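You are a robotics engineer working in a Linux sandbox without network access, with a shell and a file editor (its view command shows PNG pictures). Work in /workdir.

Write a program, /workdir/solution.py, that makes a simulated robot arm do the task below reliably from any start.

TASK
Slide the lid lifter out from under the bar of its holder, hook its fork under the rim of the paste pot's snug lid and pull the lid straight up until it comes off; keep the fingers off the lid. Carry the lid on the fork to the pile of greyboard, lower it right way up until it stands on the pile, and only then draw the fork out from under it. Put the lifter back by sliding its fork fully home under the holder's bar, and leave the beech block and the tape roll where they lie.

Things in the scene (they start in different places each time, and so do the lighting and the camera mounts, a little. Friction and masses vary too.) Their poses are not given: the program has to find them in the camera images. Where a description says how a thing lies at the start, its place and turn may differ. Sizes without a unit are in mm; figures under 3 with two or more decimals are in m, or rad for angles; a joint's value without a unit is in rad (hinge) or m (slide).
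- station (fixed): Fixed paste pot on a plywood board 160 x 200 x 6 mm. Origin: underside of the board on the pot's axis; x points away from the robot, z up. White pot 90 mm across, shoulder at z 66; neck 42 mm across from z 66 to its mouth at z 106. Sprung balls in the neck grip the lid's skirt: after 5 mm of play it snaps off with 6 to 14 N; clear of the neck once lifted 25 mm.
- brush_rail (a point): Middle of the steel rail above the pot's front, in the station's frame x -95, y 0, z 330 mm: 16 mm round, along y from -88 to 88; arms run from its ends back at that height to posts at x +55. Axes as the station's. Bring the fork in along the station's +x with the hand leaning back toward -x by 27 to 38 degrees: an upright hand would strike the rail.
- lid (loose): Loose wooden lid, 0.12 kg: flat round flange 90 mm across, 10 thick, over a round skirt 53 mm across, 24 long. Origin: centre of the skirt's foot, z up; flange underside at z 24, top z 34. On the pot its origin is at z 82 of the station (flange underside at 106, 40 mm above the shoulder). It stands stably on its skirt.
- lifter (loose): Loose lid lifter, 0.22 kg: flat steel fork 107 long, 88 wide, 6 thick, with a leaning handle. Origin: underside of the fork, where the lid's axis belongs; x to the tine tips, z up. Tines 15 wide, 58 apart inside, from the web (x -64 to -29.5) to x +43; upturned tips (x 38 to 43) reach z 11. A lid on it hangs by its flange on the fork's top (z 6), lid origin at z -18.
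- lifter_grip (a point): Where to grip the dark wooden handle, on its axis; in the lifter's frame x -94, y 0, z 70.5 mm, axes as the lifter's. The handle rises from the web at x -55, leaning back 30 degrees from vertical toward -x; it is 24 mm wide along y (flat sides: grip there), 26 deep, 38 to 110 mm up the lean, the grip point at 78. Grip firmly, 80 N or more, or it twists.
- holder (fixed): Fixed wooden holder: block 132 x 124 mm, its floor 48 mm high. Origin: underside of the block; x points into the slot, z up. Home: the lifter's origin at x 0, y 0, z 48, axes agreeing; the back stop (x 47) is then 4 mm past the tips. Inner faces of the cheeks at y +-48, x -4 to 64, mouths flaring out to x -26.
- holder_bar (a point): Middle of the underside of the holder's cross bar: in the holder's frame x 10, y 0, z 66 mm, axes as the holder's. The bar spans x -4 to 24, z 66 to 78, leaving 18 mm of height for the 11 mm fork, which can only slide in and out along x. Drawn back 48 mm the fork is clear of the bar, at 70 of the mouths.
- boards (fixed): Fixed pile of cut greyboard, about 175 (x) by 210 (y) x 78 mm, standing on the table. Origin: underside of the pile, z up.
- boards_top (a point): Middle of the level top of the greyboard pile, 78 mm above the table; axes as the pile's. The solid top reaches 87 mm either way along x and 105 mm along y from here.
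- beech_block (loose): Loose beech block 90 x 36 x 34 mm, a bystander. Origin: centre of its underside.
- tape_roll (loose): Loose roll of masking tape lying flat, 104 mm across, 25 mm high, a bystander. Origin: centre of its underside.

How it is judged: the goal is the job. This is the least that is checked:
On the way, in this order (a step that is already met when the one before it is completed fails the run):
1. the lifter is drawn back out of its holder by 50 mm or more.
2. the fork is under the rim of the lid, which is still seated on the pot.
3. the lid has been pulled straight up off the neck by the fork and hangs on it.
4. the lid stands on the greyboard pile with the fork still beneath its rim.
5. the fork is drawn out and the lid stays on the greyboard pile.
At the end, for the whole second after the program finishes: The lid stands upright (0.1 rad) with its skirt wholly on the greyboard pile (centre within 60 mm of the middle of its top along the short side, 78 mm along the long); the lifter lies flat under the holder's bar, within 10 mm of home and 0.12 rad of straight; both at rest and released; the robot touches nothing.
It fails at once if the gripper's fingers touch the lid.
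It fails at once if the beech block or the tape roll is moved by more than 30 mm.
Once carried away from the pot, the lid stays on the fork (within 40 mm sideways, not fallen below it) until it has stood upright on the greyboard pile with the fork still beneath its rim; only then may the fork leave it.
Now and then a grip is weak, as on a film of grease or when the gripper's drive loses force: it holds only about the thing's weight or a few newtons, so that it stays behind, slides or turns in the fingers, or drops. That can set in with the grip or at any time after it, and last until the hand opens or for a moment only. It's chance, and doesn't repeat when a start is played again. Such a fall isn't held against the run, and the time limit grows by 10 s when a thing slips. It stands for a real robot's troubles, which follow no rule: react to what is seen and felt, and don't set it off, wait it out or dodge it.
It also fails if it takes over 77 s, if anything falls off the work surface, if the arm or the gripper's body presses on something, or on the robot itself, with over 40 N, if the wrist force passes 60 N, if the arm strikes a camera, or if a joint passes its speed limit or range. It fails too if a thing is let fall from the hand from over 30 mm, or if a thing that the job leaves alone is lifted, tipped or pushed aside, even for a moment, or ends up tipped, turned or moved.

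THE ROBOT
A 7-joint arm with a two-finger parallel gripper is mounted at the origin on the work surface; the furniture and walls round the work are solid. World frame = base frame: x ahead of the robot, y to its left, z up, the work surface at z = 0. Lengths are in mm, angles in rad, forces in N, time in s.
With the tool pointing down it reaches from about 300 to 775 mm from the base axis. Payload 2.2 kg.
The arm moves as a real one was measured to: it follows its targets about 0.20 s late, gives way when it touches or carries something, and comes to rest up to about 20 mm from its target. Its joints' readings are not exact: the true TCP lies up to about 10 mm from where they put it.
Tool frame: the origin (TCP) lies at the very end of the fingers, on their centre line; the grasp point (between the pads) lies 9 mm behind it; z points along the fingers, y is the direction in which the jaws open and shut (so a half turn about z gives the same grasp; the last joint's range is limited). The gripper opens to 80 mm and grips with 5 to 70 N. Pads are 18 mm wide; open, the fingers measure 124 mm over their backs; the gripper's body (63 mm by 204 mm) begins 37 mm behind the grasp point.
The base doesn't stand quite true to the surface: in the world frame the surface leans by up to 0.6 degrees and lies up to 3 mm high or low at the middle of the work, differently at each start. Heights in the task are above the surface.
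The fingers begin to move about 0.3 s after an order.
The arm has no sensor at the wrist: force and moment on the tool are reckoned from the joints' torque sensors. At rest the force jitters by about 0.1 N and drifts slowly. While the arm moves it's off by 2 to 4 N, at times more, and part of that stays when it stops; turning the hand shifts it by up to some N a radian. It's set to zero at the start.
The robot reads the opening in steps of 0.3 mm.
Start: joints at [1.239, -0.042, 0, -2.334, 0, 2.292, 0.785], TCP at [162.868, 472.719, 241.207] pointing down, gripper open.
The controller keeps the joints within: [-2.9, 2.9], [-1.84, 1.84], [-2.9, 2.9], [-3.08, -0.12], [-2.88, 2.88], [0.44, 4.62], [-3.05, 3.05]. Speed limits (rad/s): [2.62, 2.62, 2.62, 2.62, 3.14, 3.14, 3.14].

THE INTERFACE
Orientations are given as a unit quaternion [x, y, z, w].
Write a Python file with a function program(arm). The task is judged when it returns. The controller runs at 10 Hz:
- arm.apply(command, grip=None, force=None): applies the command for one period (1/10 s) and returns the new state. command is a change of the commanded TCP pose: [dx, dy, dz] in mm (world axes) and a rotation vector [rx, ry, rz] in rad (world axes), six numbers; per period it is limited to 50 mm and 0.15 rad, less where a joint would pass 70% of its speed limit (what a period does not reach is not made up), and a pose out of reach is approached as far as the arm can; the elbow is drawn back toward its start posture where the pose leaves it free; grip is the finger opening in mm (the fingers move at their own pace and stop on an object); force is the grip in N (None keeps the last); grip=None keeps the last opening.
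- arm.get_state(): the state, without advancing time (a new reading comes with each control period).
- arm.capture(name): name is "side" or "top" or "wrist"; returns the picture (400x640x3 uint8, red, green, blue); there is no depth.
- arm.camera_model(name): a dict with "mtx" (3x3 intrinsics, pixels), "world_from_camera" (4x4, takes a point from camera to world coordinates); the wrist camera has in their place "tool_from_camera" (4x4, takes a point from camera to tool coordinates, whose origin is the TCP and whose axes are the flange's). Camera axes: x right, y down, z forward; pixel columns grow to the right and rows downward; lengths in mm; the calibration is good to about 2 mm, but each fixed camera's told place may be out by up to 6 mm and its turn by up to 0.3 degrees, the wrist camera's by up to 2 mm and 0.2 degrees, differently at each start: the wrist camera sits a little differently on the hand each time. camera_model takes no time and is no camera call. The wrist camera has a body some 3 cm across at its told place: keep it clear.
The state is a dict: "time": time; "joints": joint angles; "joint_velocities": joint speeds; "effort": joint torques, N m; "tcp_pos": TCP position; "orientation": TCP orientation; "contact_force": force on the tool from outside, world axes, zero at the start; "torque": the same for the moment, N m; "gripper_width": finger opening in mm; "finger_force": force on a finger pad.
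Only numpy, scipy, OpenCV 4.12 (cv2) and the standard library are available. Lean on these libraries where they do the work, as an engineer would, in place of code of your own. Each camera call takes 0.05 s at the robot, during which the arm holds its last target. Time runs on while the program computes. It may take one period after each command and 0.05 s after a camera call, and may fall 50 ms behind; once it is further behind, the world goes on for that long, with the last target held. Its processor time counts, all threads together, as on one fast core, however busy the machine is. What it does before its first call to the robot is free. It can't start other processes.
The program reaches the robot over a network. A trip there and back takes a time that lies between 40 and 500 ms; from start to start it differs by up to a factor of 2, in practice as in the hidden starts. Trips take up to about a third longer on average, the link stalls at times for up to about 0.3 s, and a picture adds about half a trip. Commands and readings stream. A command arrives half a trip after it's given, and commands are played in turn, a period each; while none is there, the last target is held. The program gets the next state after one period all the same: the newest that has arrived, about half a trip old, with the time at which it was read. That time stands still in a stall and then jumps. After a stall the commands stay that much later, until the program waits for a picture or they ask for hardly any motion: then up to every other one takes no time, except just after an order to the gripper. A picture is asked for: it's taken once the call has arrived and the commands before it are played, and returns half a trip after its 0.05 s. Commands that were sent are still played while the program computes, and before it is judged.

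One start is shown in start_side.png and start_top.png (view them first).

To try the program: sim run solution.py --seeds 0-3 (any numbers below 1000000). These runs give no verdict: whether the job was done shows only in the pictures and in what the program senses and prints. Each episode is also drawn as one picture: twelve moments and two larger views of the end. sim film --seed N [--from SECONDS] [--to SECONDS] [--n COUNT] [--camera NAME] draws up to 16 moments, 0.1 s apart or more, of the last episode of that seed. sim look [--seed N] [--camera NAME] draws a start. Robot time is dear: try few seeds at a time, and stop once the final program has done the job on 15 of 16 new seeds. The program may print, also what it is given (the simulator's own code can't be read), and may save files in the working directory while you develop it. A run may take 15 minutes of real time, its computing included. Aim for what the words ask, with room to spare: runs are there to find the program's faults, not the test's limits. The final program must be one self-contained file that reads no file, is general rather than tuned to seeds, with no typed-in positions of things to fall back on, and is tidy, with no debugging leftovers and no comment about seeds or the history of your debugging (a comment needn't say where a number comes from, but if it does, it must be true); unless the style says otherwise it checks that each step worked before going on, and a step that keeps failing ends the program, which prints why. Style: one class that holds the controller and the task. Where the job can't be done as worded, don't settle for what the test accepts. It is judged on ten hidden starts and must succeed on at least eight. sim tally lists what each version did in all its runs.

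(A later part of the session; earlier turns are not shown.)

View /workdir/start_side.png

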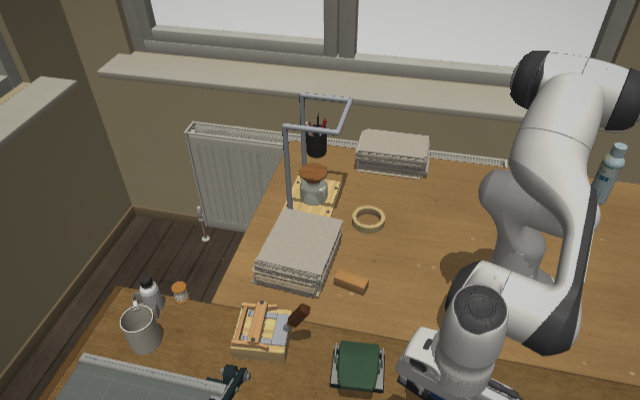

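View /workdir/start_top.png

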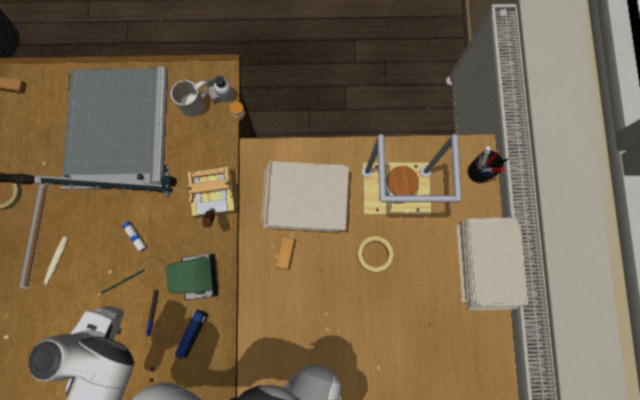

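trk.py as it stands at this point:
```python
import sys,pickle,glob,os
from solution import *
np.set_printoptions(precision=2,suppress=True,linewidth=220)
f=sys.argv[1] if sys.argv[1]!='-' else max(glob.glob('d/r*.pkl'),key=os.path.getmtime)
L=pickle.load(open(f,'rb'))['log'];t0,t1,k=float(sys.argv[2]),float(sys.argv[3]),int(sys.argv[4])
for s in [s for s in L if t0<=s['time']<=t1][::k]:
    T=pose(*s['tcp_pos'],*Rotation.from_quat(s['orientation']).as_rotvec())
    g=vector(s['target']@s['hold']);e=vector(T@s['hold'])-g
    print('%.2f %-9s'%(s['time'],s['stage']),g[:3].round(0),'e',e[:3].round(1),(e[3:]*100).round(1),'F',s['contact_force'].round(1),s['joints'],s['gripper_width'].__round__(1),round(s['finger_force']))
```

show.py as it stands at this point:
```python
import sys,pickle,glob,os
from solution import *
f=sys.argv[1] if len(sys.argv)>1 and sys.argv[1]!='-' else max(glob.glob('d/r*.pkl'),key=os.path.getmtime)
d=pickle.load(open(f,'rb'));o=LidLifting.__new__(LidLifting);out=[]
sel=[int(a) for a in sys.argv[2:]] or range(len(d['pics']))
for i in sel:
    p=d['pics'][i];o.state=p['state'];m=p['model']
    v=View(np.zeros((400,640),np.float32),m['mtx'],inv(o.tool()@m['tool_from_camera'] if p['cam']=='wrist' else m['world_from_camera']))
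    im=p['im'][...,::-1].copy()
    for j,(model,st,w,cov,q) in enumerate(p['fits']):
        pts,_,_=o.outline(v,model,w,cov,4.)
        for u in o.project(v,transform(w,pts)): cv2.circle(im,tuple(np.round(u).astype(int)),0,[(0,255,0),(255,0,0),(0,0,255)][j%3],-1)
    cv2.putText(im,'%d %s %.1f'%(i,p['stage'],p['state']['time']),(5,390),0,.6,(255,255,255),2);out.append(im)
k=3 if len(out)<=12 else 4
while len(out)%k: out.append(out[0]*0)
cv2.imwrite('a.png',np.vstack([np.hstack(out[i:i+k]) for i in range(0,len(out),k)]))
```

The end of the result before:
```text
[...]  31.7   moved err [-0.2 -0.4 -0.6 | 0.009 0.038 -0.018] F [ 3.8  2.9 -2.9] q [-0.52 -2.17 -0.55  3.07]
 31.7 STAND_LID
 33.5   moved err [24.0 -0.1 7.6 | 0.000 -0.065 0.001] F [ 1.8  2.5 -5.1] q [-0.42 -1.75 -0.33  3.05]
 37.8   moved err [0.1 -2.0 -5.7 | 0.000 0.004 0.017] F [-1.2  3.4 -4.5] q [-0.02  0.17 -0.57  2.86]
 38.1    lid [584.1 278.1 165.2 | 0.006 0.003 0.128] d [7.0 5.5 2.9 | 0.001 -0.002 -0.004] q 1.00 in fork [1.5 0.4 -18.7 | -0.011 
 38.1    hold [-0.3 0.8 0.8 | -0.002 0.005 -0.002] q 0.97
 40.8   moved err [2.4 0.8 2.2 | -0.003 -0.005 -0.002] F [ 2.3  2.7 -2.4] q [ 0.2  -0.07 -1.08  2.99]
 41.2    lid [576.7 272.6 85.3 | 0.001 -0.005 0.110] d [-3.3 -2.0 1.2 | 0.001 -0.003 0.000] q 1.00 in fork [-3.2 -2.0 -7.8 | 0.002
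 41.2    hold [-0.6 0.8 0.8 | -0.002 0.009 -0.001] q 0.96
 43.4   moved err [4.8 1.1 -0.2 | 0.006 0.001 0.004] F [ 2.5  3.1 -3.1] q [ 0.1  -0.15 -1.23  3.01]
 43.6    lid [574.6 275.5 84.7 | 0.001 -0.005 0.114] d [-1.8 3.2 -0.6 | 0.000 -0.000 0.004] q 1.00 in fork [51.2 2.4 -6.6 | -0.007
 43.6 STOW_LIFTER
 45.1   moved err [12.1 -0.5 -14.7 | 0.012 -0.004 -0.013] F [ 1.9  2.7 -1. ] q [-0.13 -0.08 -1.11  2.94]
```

```bash
cd /workdir && grep -A70 STOW d/redd613.txt | cut -c1-130; head -9 d/redd613.txt; python3 trk.py d/redd613.pkl 48 61 2; python3 show.py d/redd613.pkl 1 2 3 14 15 16 17 18 19
```

View /workdir/a.png

```text
 43.6 STOW_LIFTER
 45.1   moved err [12.1 -0.5 -14.7 | 0.012 -0.004 -0.013] F [ 1.9  2.7 -1. ] q [-0.13 -0.08 -1.11  2.94]
 45.1    rehearse 128 gap 215 cost 11
 47.8   moved err [-1.3 -3.7 3.7 | -0.001 -0.000 0.007] F [ 3.   2.2 -0.9] q [-0.31 -0.1  -1.1   2.93]
 47.8    rehearse 1 gap 215 cost 7
 48.1    hold [-0.2 0.9 0.4 | -0.001 0.006 -0.001] q 0.94
 48.1    holder [564.0 29.6 4.0 | 0.004 -0.001 -0.286] d [3.5 2.9 1.1 | -0.000 -0.002 0.001] q 0.87 in fork  
 50.6   moved err [-0.3 0.6 1.1 | 0.004 0.004 -0.003] F [ 1.4  4.  -1.7] q [ 0.04  0.04 -1.78  2.99]
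 52.0   moved err [-43.6 2.6 0.4 | 0.010 0.013 0.011] F [-24.6   5.1  11.7] q [ 0.08  0.04 -1.77  3.01]
 52.0 !! stow_lifter StepFailed('the arm met something on its way')
 52.0 STOW_LIFTER
 52.2    hold [-0.1 1.0 0.3 | -0.006 0.014 -0.004] q 0.96
 52.2    holder [560.8 26.7 5.7 | 0.004 -0.001 -0.289] d [-2.2 -3.6 1.8 | 0.000 -0.000 -0.003] q 0.95 in fork  
 53.9   moved err [-46.0 2.4 0.6 | 0.004 0.015 0.032] F [-26.3  14.5  14.3] q [ 0.08  0.04 -1.76  3.03]
 54.2    hold [-0.3 1.0 0.3 | 0.002 0.008 -0.014] q 0.96
 54.2    holder [560.9 25.8 5.9 | 0.004 -0.002 -0.294] d [0.3 -0.9 0.3 | 0.000 -0.000 -0.005] q 0.95 in fork  
 55.8   moved err [-10.6 -9.6 13.9 | 0.008 -0.037 -0.038] F [ 3.2 12.5 -2.2] q [ 0.1   0.05 -1.76  2.98]
 56.0    hold [-0.3 0.5 -1.1 | 0.030 -0.048 -0.040] q 0.81
 56.0    holder [562.4 25.4 5.4 | 0.003 -0.003 -0.294] d [1.5 0.1 -0.5 | -0.001 -0.002 0.001] q 0.81 in fork  
 57.9   moved err [-1.6 -4.2 1.4 | -0.005 -0.013 -0.013] F [-0.8 11.8  3.9] q [ 0.15  0.08 -1.84  2.92]
 57.9 !! stow_lifter StepFailed('the fork does not go home into the holder')
 57.9 STOW_LIFTER
 58.1    hold [-1.3 1.0 0.9 | 0.037 -0.037 -0.036] q 0.93
 58.1    holder [560.1 25.9 4.9 | 0.001 -0.009 -0.291] d [-2.3 -0.2 -0.6 | -0.001 -0.005 0.003] q 0.93 in fork  
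 61.4   moved err [2.5 0.6 -5.7 | -0.002 0.004 -0.001] F [ 3.1  3.1 -1.1] q [-0.06  0.08 -1.47  2.95]
 61.6    holder [560.6 27.2 7.3 | 0.001 -0.013 -0.289] d [0.1 1.4 2.4 | -0.000 -0.004 0.002] q 0.97 in fork  
 61.6    lifter [560.4 22.6 56.0 | 0.006 -0.011 -0.274] d [-0.1 -0.5 -1.0 | 0.001 0.020 0.031] q 0.96 in fork  
 61.6    holder [560.6 27.4 7.2 | 0.006 -0.012 -0.289] d [0.0 0.2 -0.1 | -0.000 -0.001 0.000] q 0.93 in fork  
 61.6 END True
  0.0 SURVEY
  0.1 PICK_UP
  0.1    rehearse 128 gap 273 cost 34
  6.1   moved err [-3.6 -2.6 4.7 | 0.003 0.009 -0.005] F [2.6 5.2 0.2] q [-0.28  1.23 -0.1   3.17]
  6.1    rehearse 1 gap 285 cost 21
  6.3    holder [562.6 27.7 5.5 | -0.001 -0.003 -0.288] d [2.5 0.3 5.5 | -0.000 -0.004 0.018] q 0.80 in fork  
  6.3    lifter [560.9 29.4 54.1 | 0.002 -0.014 -0.299] d [-2.0 1.1 0.6 | 0.004 -0.010 -0.011] q 0.98 in fork  
  6.3    holder [562.7 27.8 5.3 | 0.002 -0.015 -0.286] d [0.1 0.1 -0.2 | -0.000 -0.001 0.002] q 0.96 in fork  
  8.9   moved err [-0.5 -0.1 1.6 | -0.004 -0.001 -0.003] F [2.9 3.8 0.6] q [-0.38  2.01 -0.35  3.36]
48.16 stow_lifter [483.  50. 126.] e [ 1.  -2.   1.8] [-0.7  0.2  1.1] F [ 2.8  1.9 -0.3] [ 0.16 -0.29 -0.08 -2.87 -1.1   2.93  2.19] 23.7 70
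48.36 stow_lifter [484.  50. 122.] e [ 0.1 -1.1  5.8] [-0.7  0.3  1.3] F [ 3.5  2.1 -0.8] [ 0.16 -0.29 -0.07 -2.87 -1.1   2.93  2.19] 23.7 70
48.56 stow_lifter [489.  50. 105.] e [-4.8 -0.4 19.2] [-0.3  0.2  0.8] F [ 3.8  2.7 -0.3] [ 0.13 -0.28 -0.05 -2.87 -1.12  2.94  2.22] 23.7 70
48.77 stow_lifter [494.  49.  85.] e [-8.8 -2.6 28.3] [-0.8 -1.   0.5] F [ 3.5  3.1 -2.4] [ 0.06 -0.22  0.   -2.84 -1.29  2.97  2.38] 23.7 70
48.97 stow_lifter [498.  49.  71.] e [-8.8 -3.9 24.1] [-1.1 -1.1  0.2] F [ 1.9  4.8 -1.4] [ 0.02 -0.14  0.04 -2.79 -1.5   2.98  2.58] 23.7 70
49.17 stow_lifter [500.  48.  62.] e [-5.8 -2.  15.7] [-0.6 -0.2 -0.2] F [ 3.1  3.8 -1.5] [ 0.01 -0.06  0.04 -2.74 -1.61  2.98  2.7 ] 23.7 70
49.38 stow_lifter [502.  48.  56.] e [-1.9 -0.2 11.3] [-0.1  0.3 -0.3] F [ 3.2  4.3 -3.1] [ 0.01 -0.01  0.04 -2.7  -1.68  2.99  2.77] 23.7 70
49.57 stow_lifter [503.  47.  54.] e [0.  0.4 6.6] [ 0.2  0.3 -0.3] F [ 2.8  3.7 -1.5] [ 0.01  0.02  0.04 -2.68 -1.73  2.99  2.83] 23.7 70
49.75 stow_lifter [503.  47.  54.] e [0.6 0.5 3.2] [ 0.3  0.5 -0.4] F [ 2.   4.3 -1.9] [ 0.01  0.04  0.04 -2.67 -1.75  2.99  2.85] 23.7 70
49.98 stow_lifter [503.  47.  54.] e [0.9 0.6 2.8] [ 0.4  0.5 -0.4] F [ 2.   4.  -1.4] [ 0.01  0.04  0.04 -2.67 -1.75  2.99  2.85] 23.7 70
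50.17 stow_lifter [503.  47.  54.] e [0.6 0.8 2.8] [ 0.4  0.3 -0.3] F [ 1.4  3.7 -1.5] [ 0.01  0.04  0.04 -2.67 -1.76  2.99  2.86] 23.7 70
50.32 stow_lifter [503.  47.  54.] e [0.2 0.8 2.5] [ 0.4  0.2 -0.2] F [ 1.4  4.3 -1.5] [ 0.01  0.04  0.04 -2.67 -1.77  2.99  2.87] 23.7 70
50.57 stow_lifter [503.  47.  54.] e [-0.1  0.7  1.1] [ 0.5  0.3 -0.3] F [ 1.4  4.  -1.7] [ 0.01  0.04  0.04 -2.67 -1.78  2.99  2.88] 23.7 70
50.76 stow_lifter [503.  47.  54.] e [-0.5  0.9  0.5] [ 0.5  0.3 -0.2] F [ 1.7  4.  -1.6] [ 0.01  0.05  0.04 -2.66 -1.79  2.99  2.88] 23.7 70
50.96 stow_lifter [508.  46.  54.] e [-5.2  2.4  0.1] [ 0.5  0.3 -0.2] F [ 1.6  4.3 -1.9] [ 0.01  0.05  0.04 -2.66 -1.79  2.99  2.89] 23.7 70
51.15 stow_lifter [518.  43.  54.] e [-11.8   5.3   1. ] [ 0.6  0.1 -0.2] F [ 1.6  5.2 -2.1] [ 0.01  0.05  0.04 -2.66 -1.79  2.99  2.89] 23.7 70
51.36 stow_lifter [527.  40.  54.] e [-13.8   7.8   2.5] [ 0.8 -0.5 -0.4] F [ 1.2  5.1 -2.2] [ 0.01  0.06  0.04 -2.64 -1.79  2.99  2.89] 23.7 70
51.57 stow_lifter [537.  37.  54.] e [-22.6  10.2  -0.7] [ 0.9  0.1 -0.3] F [-11.8   5.8   6.5] [ 0.    0.08  0.04 -2.63 -1.79  2.99  2.88] 23.7 70
51.77 stow_lifter [547.  34.  54.] e [-31.9  12.3  -0.3] [0.9 0.4 0.4] F [-14.2   6.8   6.2] [-0.    0.08  0.04 -2.63 -1.79  3.    2.87] 23.7 70
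51.97 stow_lifter [554.  32.  53.] e [-38.6  14.1   0.2] [1.1 1.1 1.1] F [-24.6   5.1  11.7] [-0.01  0.08  0.04 -2.63 -1.77  3.01  2.84] 23.7 70
52.40 stow_lifter [557.  31.  54.] e [-41.1  14.5   0.2] [1.3 2.1 2.1] F [-31.4   5.5  16.4] [-0.02  0.08  0.04 -2.63 -1.75  3.02  2.79] 23.7 70
52.63 stow_lifter [559.  29.  54.] e [-42.6  16.1  -0.2] [1.  1.8 2.2] F [-31.7   6.   16.7] [-0.02  0.08  0.04 -2.63 -1.75  3.02  2.79] 23.7 70
52.82 stow_lifter [561.  27.  55.] e [-44.2  17.8  -0.6] [0.8 1.5 2.3] F [-30.2   8.   16.1] [-0.02  0.08  0.04 -2.63 -1.75  3.02  2.79] 23.7 70
53.02 stow_lifter [561.  27.  55.] e [-44.2  17.4  -0.4] [0.9 1.6 2.7] F [-30.4   9.5  16.4] [-0.03  0.08  0.04 -2.63 -1.75  3.03  2.79] 23.7 70
53.24 stow_lifter [561.  27.  55.] e [-44.   17.1  -0.2] [0.9 1.6 2.7] F [-30.6  10.6  16.3] [-0.03  0.08  0.04 -2.63 -1.75  3.03  2.78] 23.7 70
53.43 stow_lifter [561.  27.  55.] e [-43.9  16.7  -0. ] [0.9 1.6 2.7] F [-29.5  11.8  15.9] [-0.03  0.08  0.04 -2.63 -1.75  3.03  2.78] 23.7 70
53.62 stow_lifter [561.  27.  55.] e [-43.7  16.1   0.2] [0.7 1.5 2.9] F [-28.   12.9  15.1] [-0.03  0.08  0.04 -2.63 -1.75  3.03  2.78] 23.7 70
53.83 stow_lifter [561.  27.  55.] e [-43.6  15.6   0.4] [0.6 1.4 3.1] F [-27.2  13.9  14.7] [-0.04  0.08  0.04 -2.63 -1.75  3.03  2.78] 23.7 71
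54.25 stow_lifter [561.  28.  54.] e [-43.4  15.1   0.8] [0.6 1.4 3.2] F [-26.   15.1  13.5] [-0.04  0.08  0.05 -2.63 -1.76  3.03  2.78] 23.7 71
54.46 stow_lifter [561.  27.  54.] e [-43.4  15.9   0.5] [0.7 1.6 3.8] F [-26.3  15.6  13.6] [-0.04  0.08  0.05 -2.63 -1.76  3.03  2.78] 23.7 71
54.67 stow_lifter [561.  26.  55.] e [-43.4  17.    0.3] [1.  1.8 4.4] F [-25.   15.7  12.4] [-0.04  0.08  0.05 -2.63 -1.76  3.03  2.79] 23.7 71
54.87 stow_lifter [561.  26.  55.] e [-43.3  17.1   0.4] [1.2 1.8 4.3] F [-25.   15.6  11.5] [-0.04  0.07  0.05 -2.63 -1.76  3.03  2.79] 23.7 71
55.06 stow_lifter [561.  26.  55.] e [-43.2  16.9   0.7] [1.2 1.8 4.1] F [-24.4  16.1  11.3] [-0.05  0.07  0.05 -2.63 -1.76  3.03  2.79] 23.7 71
55.27 stow_lifter [561.  26.  55.] e [-43.1  16.7   0.8] [1.2 1.6 3.9] F [-24.8  15.8  10.9] [-0.05  0.07  0.05 -2.63 -1.76  3.03  2.8 ] 23.7 71
55.46 stow_lifter [561.  26.  55.] e [-42.7  14.3   1.3] [1.2 1.2 2.5] F [-26.4  14.5  12. ] [-0.05  0.07  0.05 -2.63 -1.76  3.02  2.81] 23.7 72
55.67 stow_lifter [561.  26.  55.] e [-23.4  -2.   11.9] [ 0.1 -2.7 -2.5] F [ 3.8 12.2 -4.5] [-0.05  0.08  0.05 -2.59 -1.76  2.99  2.84] 23.7 70
56.07 stow_lifter [558.  32.  51.] e [-0.6 -9.1 14.6] [ 0.5 -4.7 -4.6] F [ 4.8 12.2 -2.2] [-0.06  0.12  0.05 -2.54 -1.76  2.98  2.85] 23.9 71
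56.28 stow_lifter [558.  31.  51.] e [ 1.1 -8.9 13.7] [ 0.8 -4.2 -4.3] F [ 5.2 12.6 -2.4] [-0.06  0.13  0.05 -2.53 -1.76  2.98  2.85] 23.9 70
56.49 stow_lifter [560.  28.  53.] e [-1.  -6.5 10.7] [ 1.5 -1.8 -2.8] F [ 3.9 12.1 -0.4] [-0.06  0.13  0.05 -2.53 -1.76  2.98  2.85] 23.9 71
56.67 stow_lifter [562.  26.  54.] e [-2.4 -4.8  7.7] [ 1.1 -0.1 -0.9] F [ 4.3 11.7 -0.7] [-0.06  0.14  0.06 -2.53 -1.78  2.96  2.87] 23.9 71
56.87 stow_lifter [562.  25.  54.] e [-2.9 -4.2  5. ] [-0.1 -0.8 -0.7] F [ 1.1 11.2 -0.1] [-0.06  0.14  0.07 -2.52 -1.82  2.94  2.92] 23.9 71
57.09 stow_lifter [562.  25.  54.] e [-3.  -3.8  2.9] [-0.7 -1.4 -1.2] F [ 1.5 13.2  2.1] [-0.06  0.15  0.08 -2.52 -1.84  2.92  2.94] 23.9 71
57.27 stow_lifter [562.  25.  54.] e [-2.9 -3.6  1.8] [-0.7 -1.2 -1.3] F [ 1.3 12.   2.5] [-0.06  0.15  0.08 -2.52 -1.84  2.92  2.94] 23.9 71
57.49 stow_lifter [562.  25.  54.] e [-2.9 -3.6  1.3] [-0.7 -1.2 -1.3] F [-0.7 12.1  4.2] [-0.06  0.15  0.08 -2.52 -1.84  2.92  2.94] 23.9 71
57.67 stow_lifter [562.  25.  54.] e [-2.9 -3.6  1.3] [-0.7 -1.2 -1.3] F [-1.1 12.   4.4] [-0.06  0.15  0.08 -2.52 -1.84  2.92  2.94] 23.9 71
57.88 stow_lifter [562.  25.  54.] e [-2.8 -3.5  1.3] [-0.7 -1.2 -1.3] F [-0.8 11.8  3.9] [-0.06  0.15  0.08 -2.52 -1.84  2.92  2.94] 23.9 71
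58.29 stow_lifter [563.  25.  53.] e [-2.8 -3.5  1.3] [-0.7 -1.2 -1.3] F [-1.6 11.6  4.3] [-0.06  0.15  0.08 -2.52 -1.84  2.92  2.94] 23.9 71
58.50 stow_lifter [563.  25.  53.] e [-2.8 -3.5  1.4] [-0.7 -1.2 -1.3] F [-1.6 11.7  4.3] [-0.06  0.15  0.08 -2.52 -1.84  2.92  2.94] 23.9 71
58.70 stow_lifter [563.  25.  53.] e [  3.2 -18.2   3.8] [-2.3 -2.5 -3.7] F [2.3 5.5 0.5] [-0.07  0.16  0.08 -2.51 -1.84  2.9   2.94] 38.0 0
58.89 stow_lifter [563.  25.  53.] e [  4.8 -21.9   4.3] [-2.4 -2.7 -4.3] F [-0.3  5.9  4.3] [-0.07  0.16  0.07 -2.51 -1.84  2.9   2.94] 56.9 0
59.10 stow_lifter [563.  25.  53.] e [  4.8 -22.    4.3] [-2.4 -2.7 -4.3] F [-0.3  5.8  4.4] [-0.07  0.16  0.07 -2.51 -1.84  2.9   2.94] 77.2 0
59.29 stow_lifter [563.  25.  54.] e [  5.4 -22.    3.3] [-2.4 -2.7 -4.3] F [1.2 5.4 3.3] [-0.07  0.16  0.07 -2.51 -1.84  2.9   2.94] 80.1 0
59.49 stow_lifter [563.  25.  54.] e [  4.6 -20.4   2.4] [-2.  -2.4 -4. ] F [2.6 5.2 0.2] [-0.07  0.16  0.07 -2.51 -1.84  2.9   2.94] 80.1 0
59.70 stow_lifter [563.  25.  54.] e [  3.3 -16.1   0.3] [-1.5 -1.6 -3.2] F [ 2.5  4.6 -0.4] [-0.07  0.16  0.08 -2.51 -1.83  2.91  2.93] 80.1 0
59.89 stow_lifter [558.  27.  63.] e [  7.2 -11.4 -10.3] [-0.9 -0.8 -2. ] F [2.4 3.  0.2] [-0.07  0.17  0.08 -2.51 -1.82  2.92  2.92] 80.1 0
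60.08 stow_lifter [548.  29.  81.] e [ 16.4  -7.8 -27.5] [-0.1  0.5 -1.2] F [ 3.4  4.2 -1.6] [-0.07  0.16  0.08 -2.51 -1.78  2.94  2.88] 80.1 0
60.30 stow_lifter [539.  32.  98.] e [ 21.6  -3.2 -33. ] [ 0.5  1.5 -0.8] F [ 3.9  4.5 -2.4] [-0.07  0.12  0.09 -2.54 -1.66  2.95  2.77] 80.1 0
60.50 stow_lifter [534.  33. 108.] e [ 18.6  -0.5 -23.3] [ 0.3  1.1 -0.4] F [ 1.9  4.9 -1.2] [-0.06  0.04  0.09 -2.59 -1.56  2.95  2.67] 80.1 0
60.70 stow_lifter [533.  33. 109.] e [ 10.2  -0.6 -11.3] [-0.1 -0.   0.1] F [ 3.1  3.7 -0.3] [-0.05 -0.02  0.09 -2.64 -1.53  2.95  2.64] 80.1 0
60.90 stow_lifter [533.  33. 109.] e [ 3.5 -1.4 -9. ] [-0.3 -0.2  0.1] F [3.1 3.2 0.2] [-0.05 -0.04  0.09 -2.66 -1.53  2.95  2.64] 80.1 0
Traceback (most recent call last):
  File "/workdir/show.py", line 7, in <module>
    p=d['pics'][i];o.state=p['state'];m=p['model']
      ~~~~~~~~~^^^
IndexError: list index out of range
```

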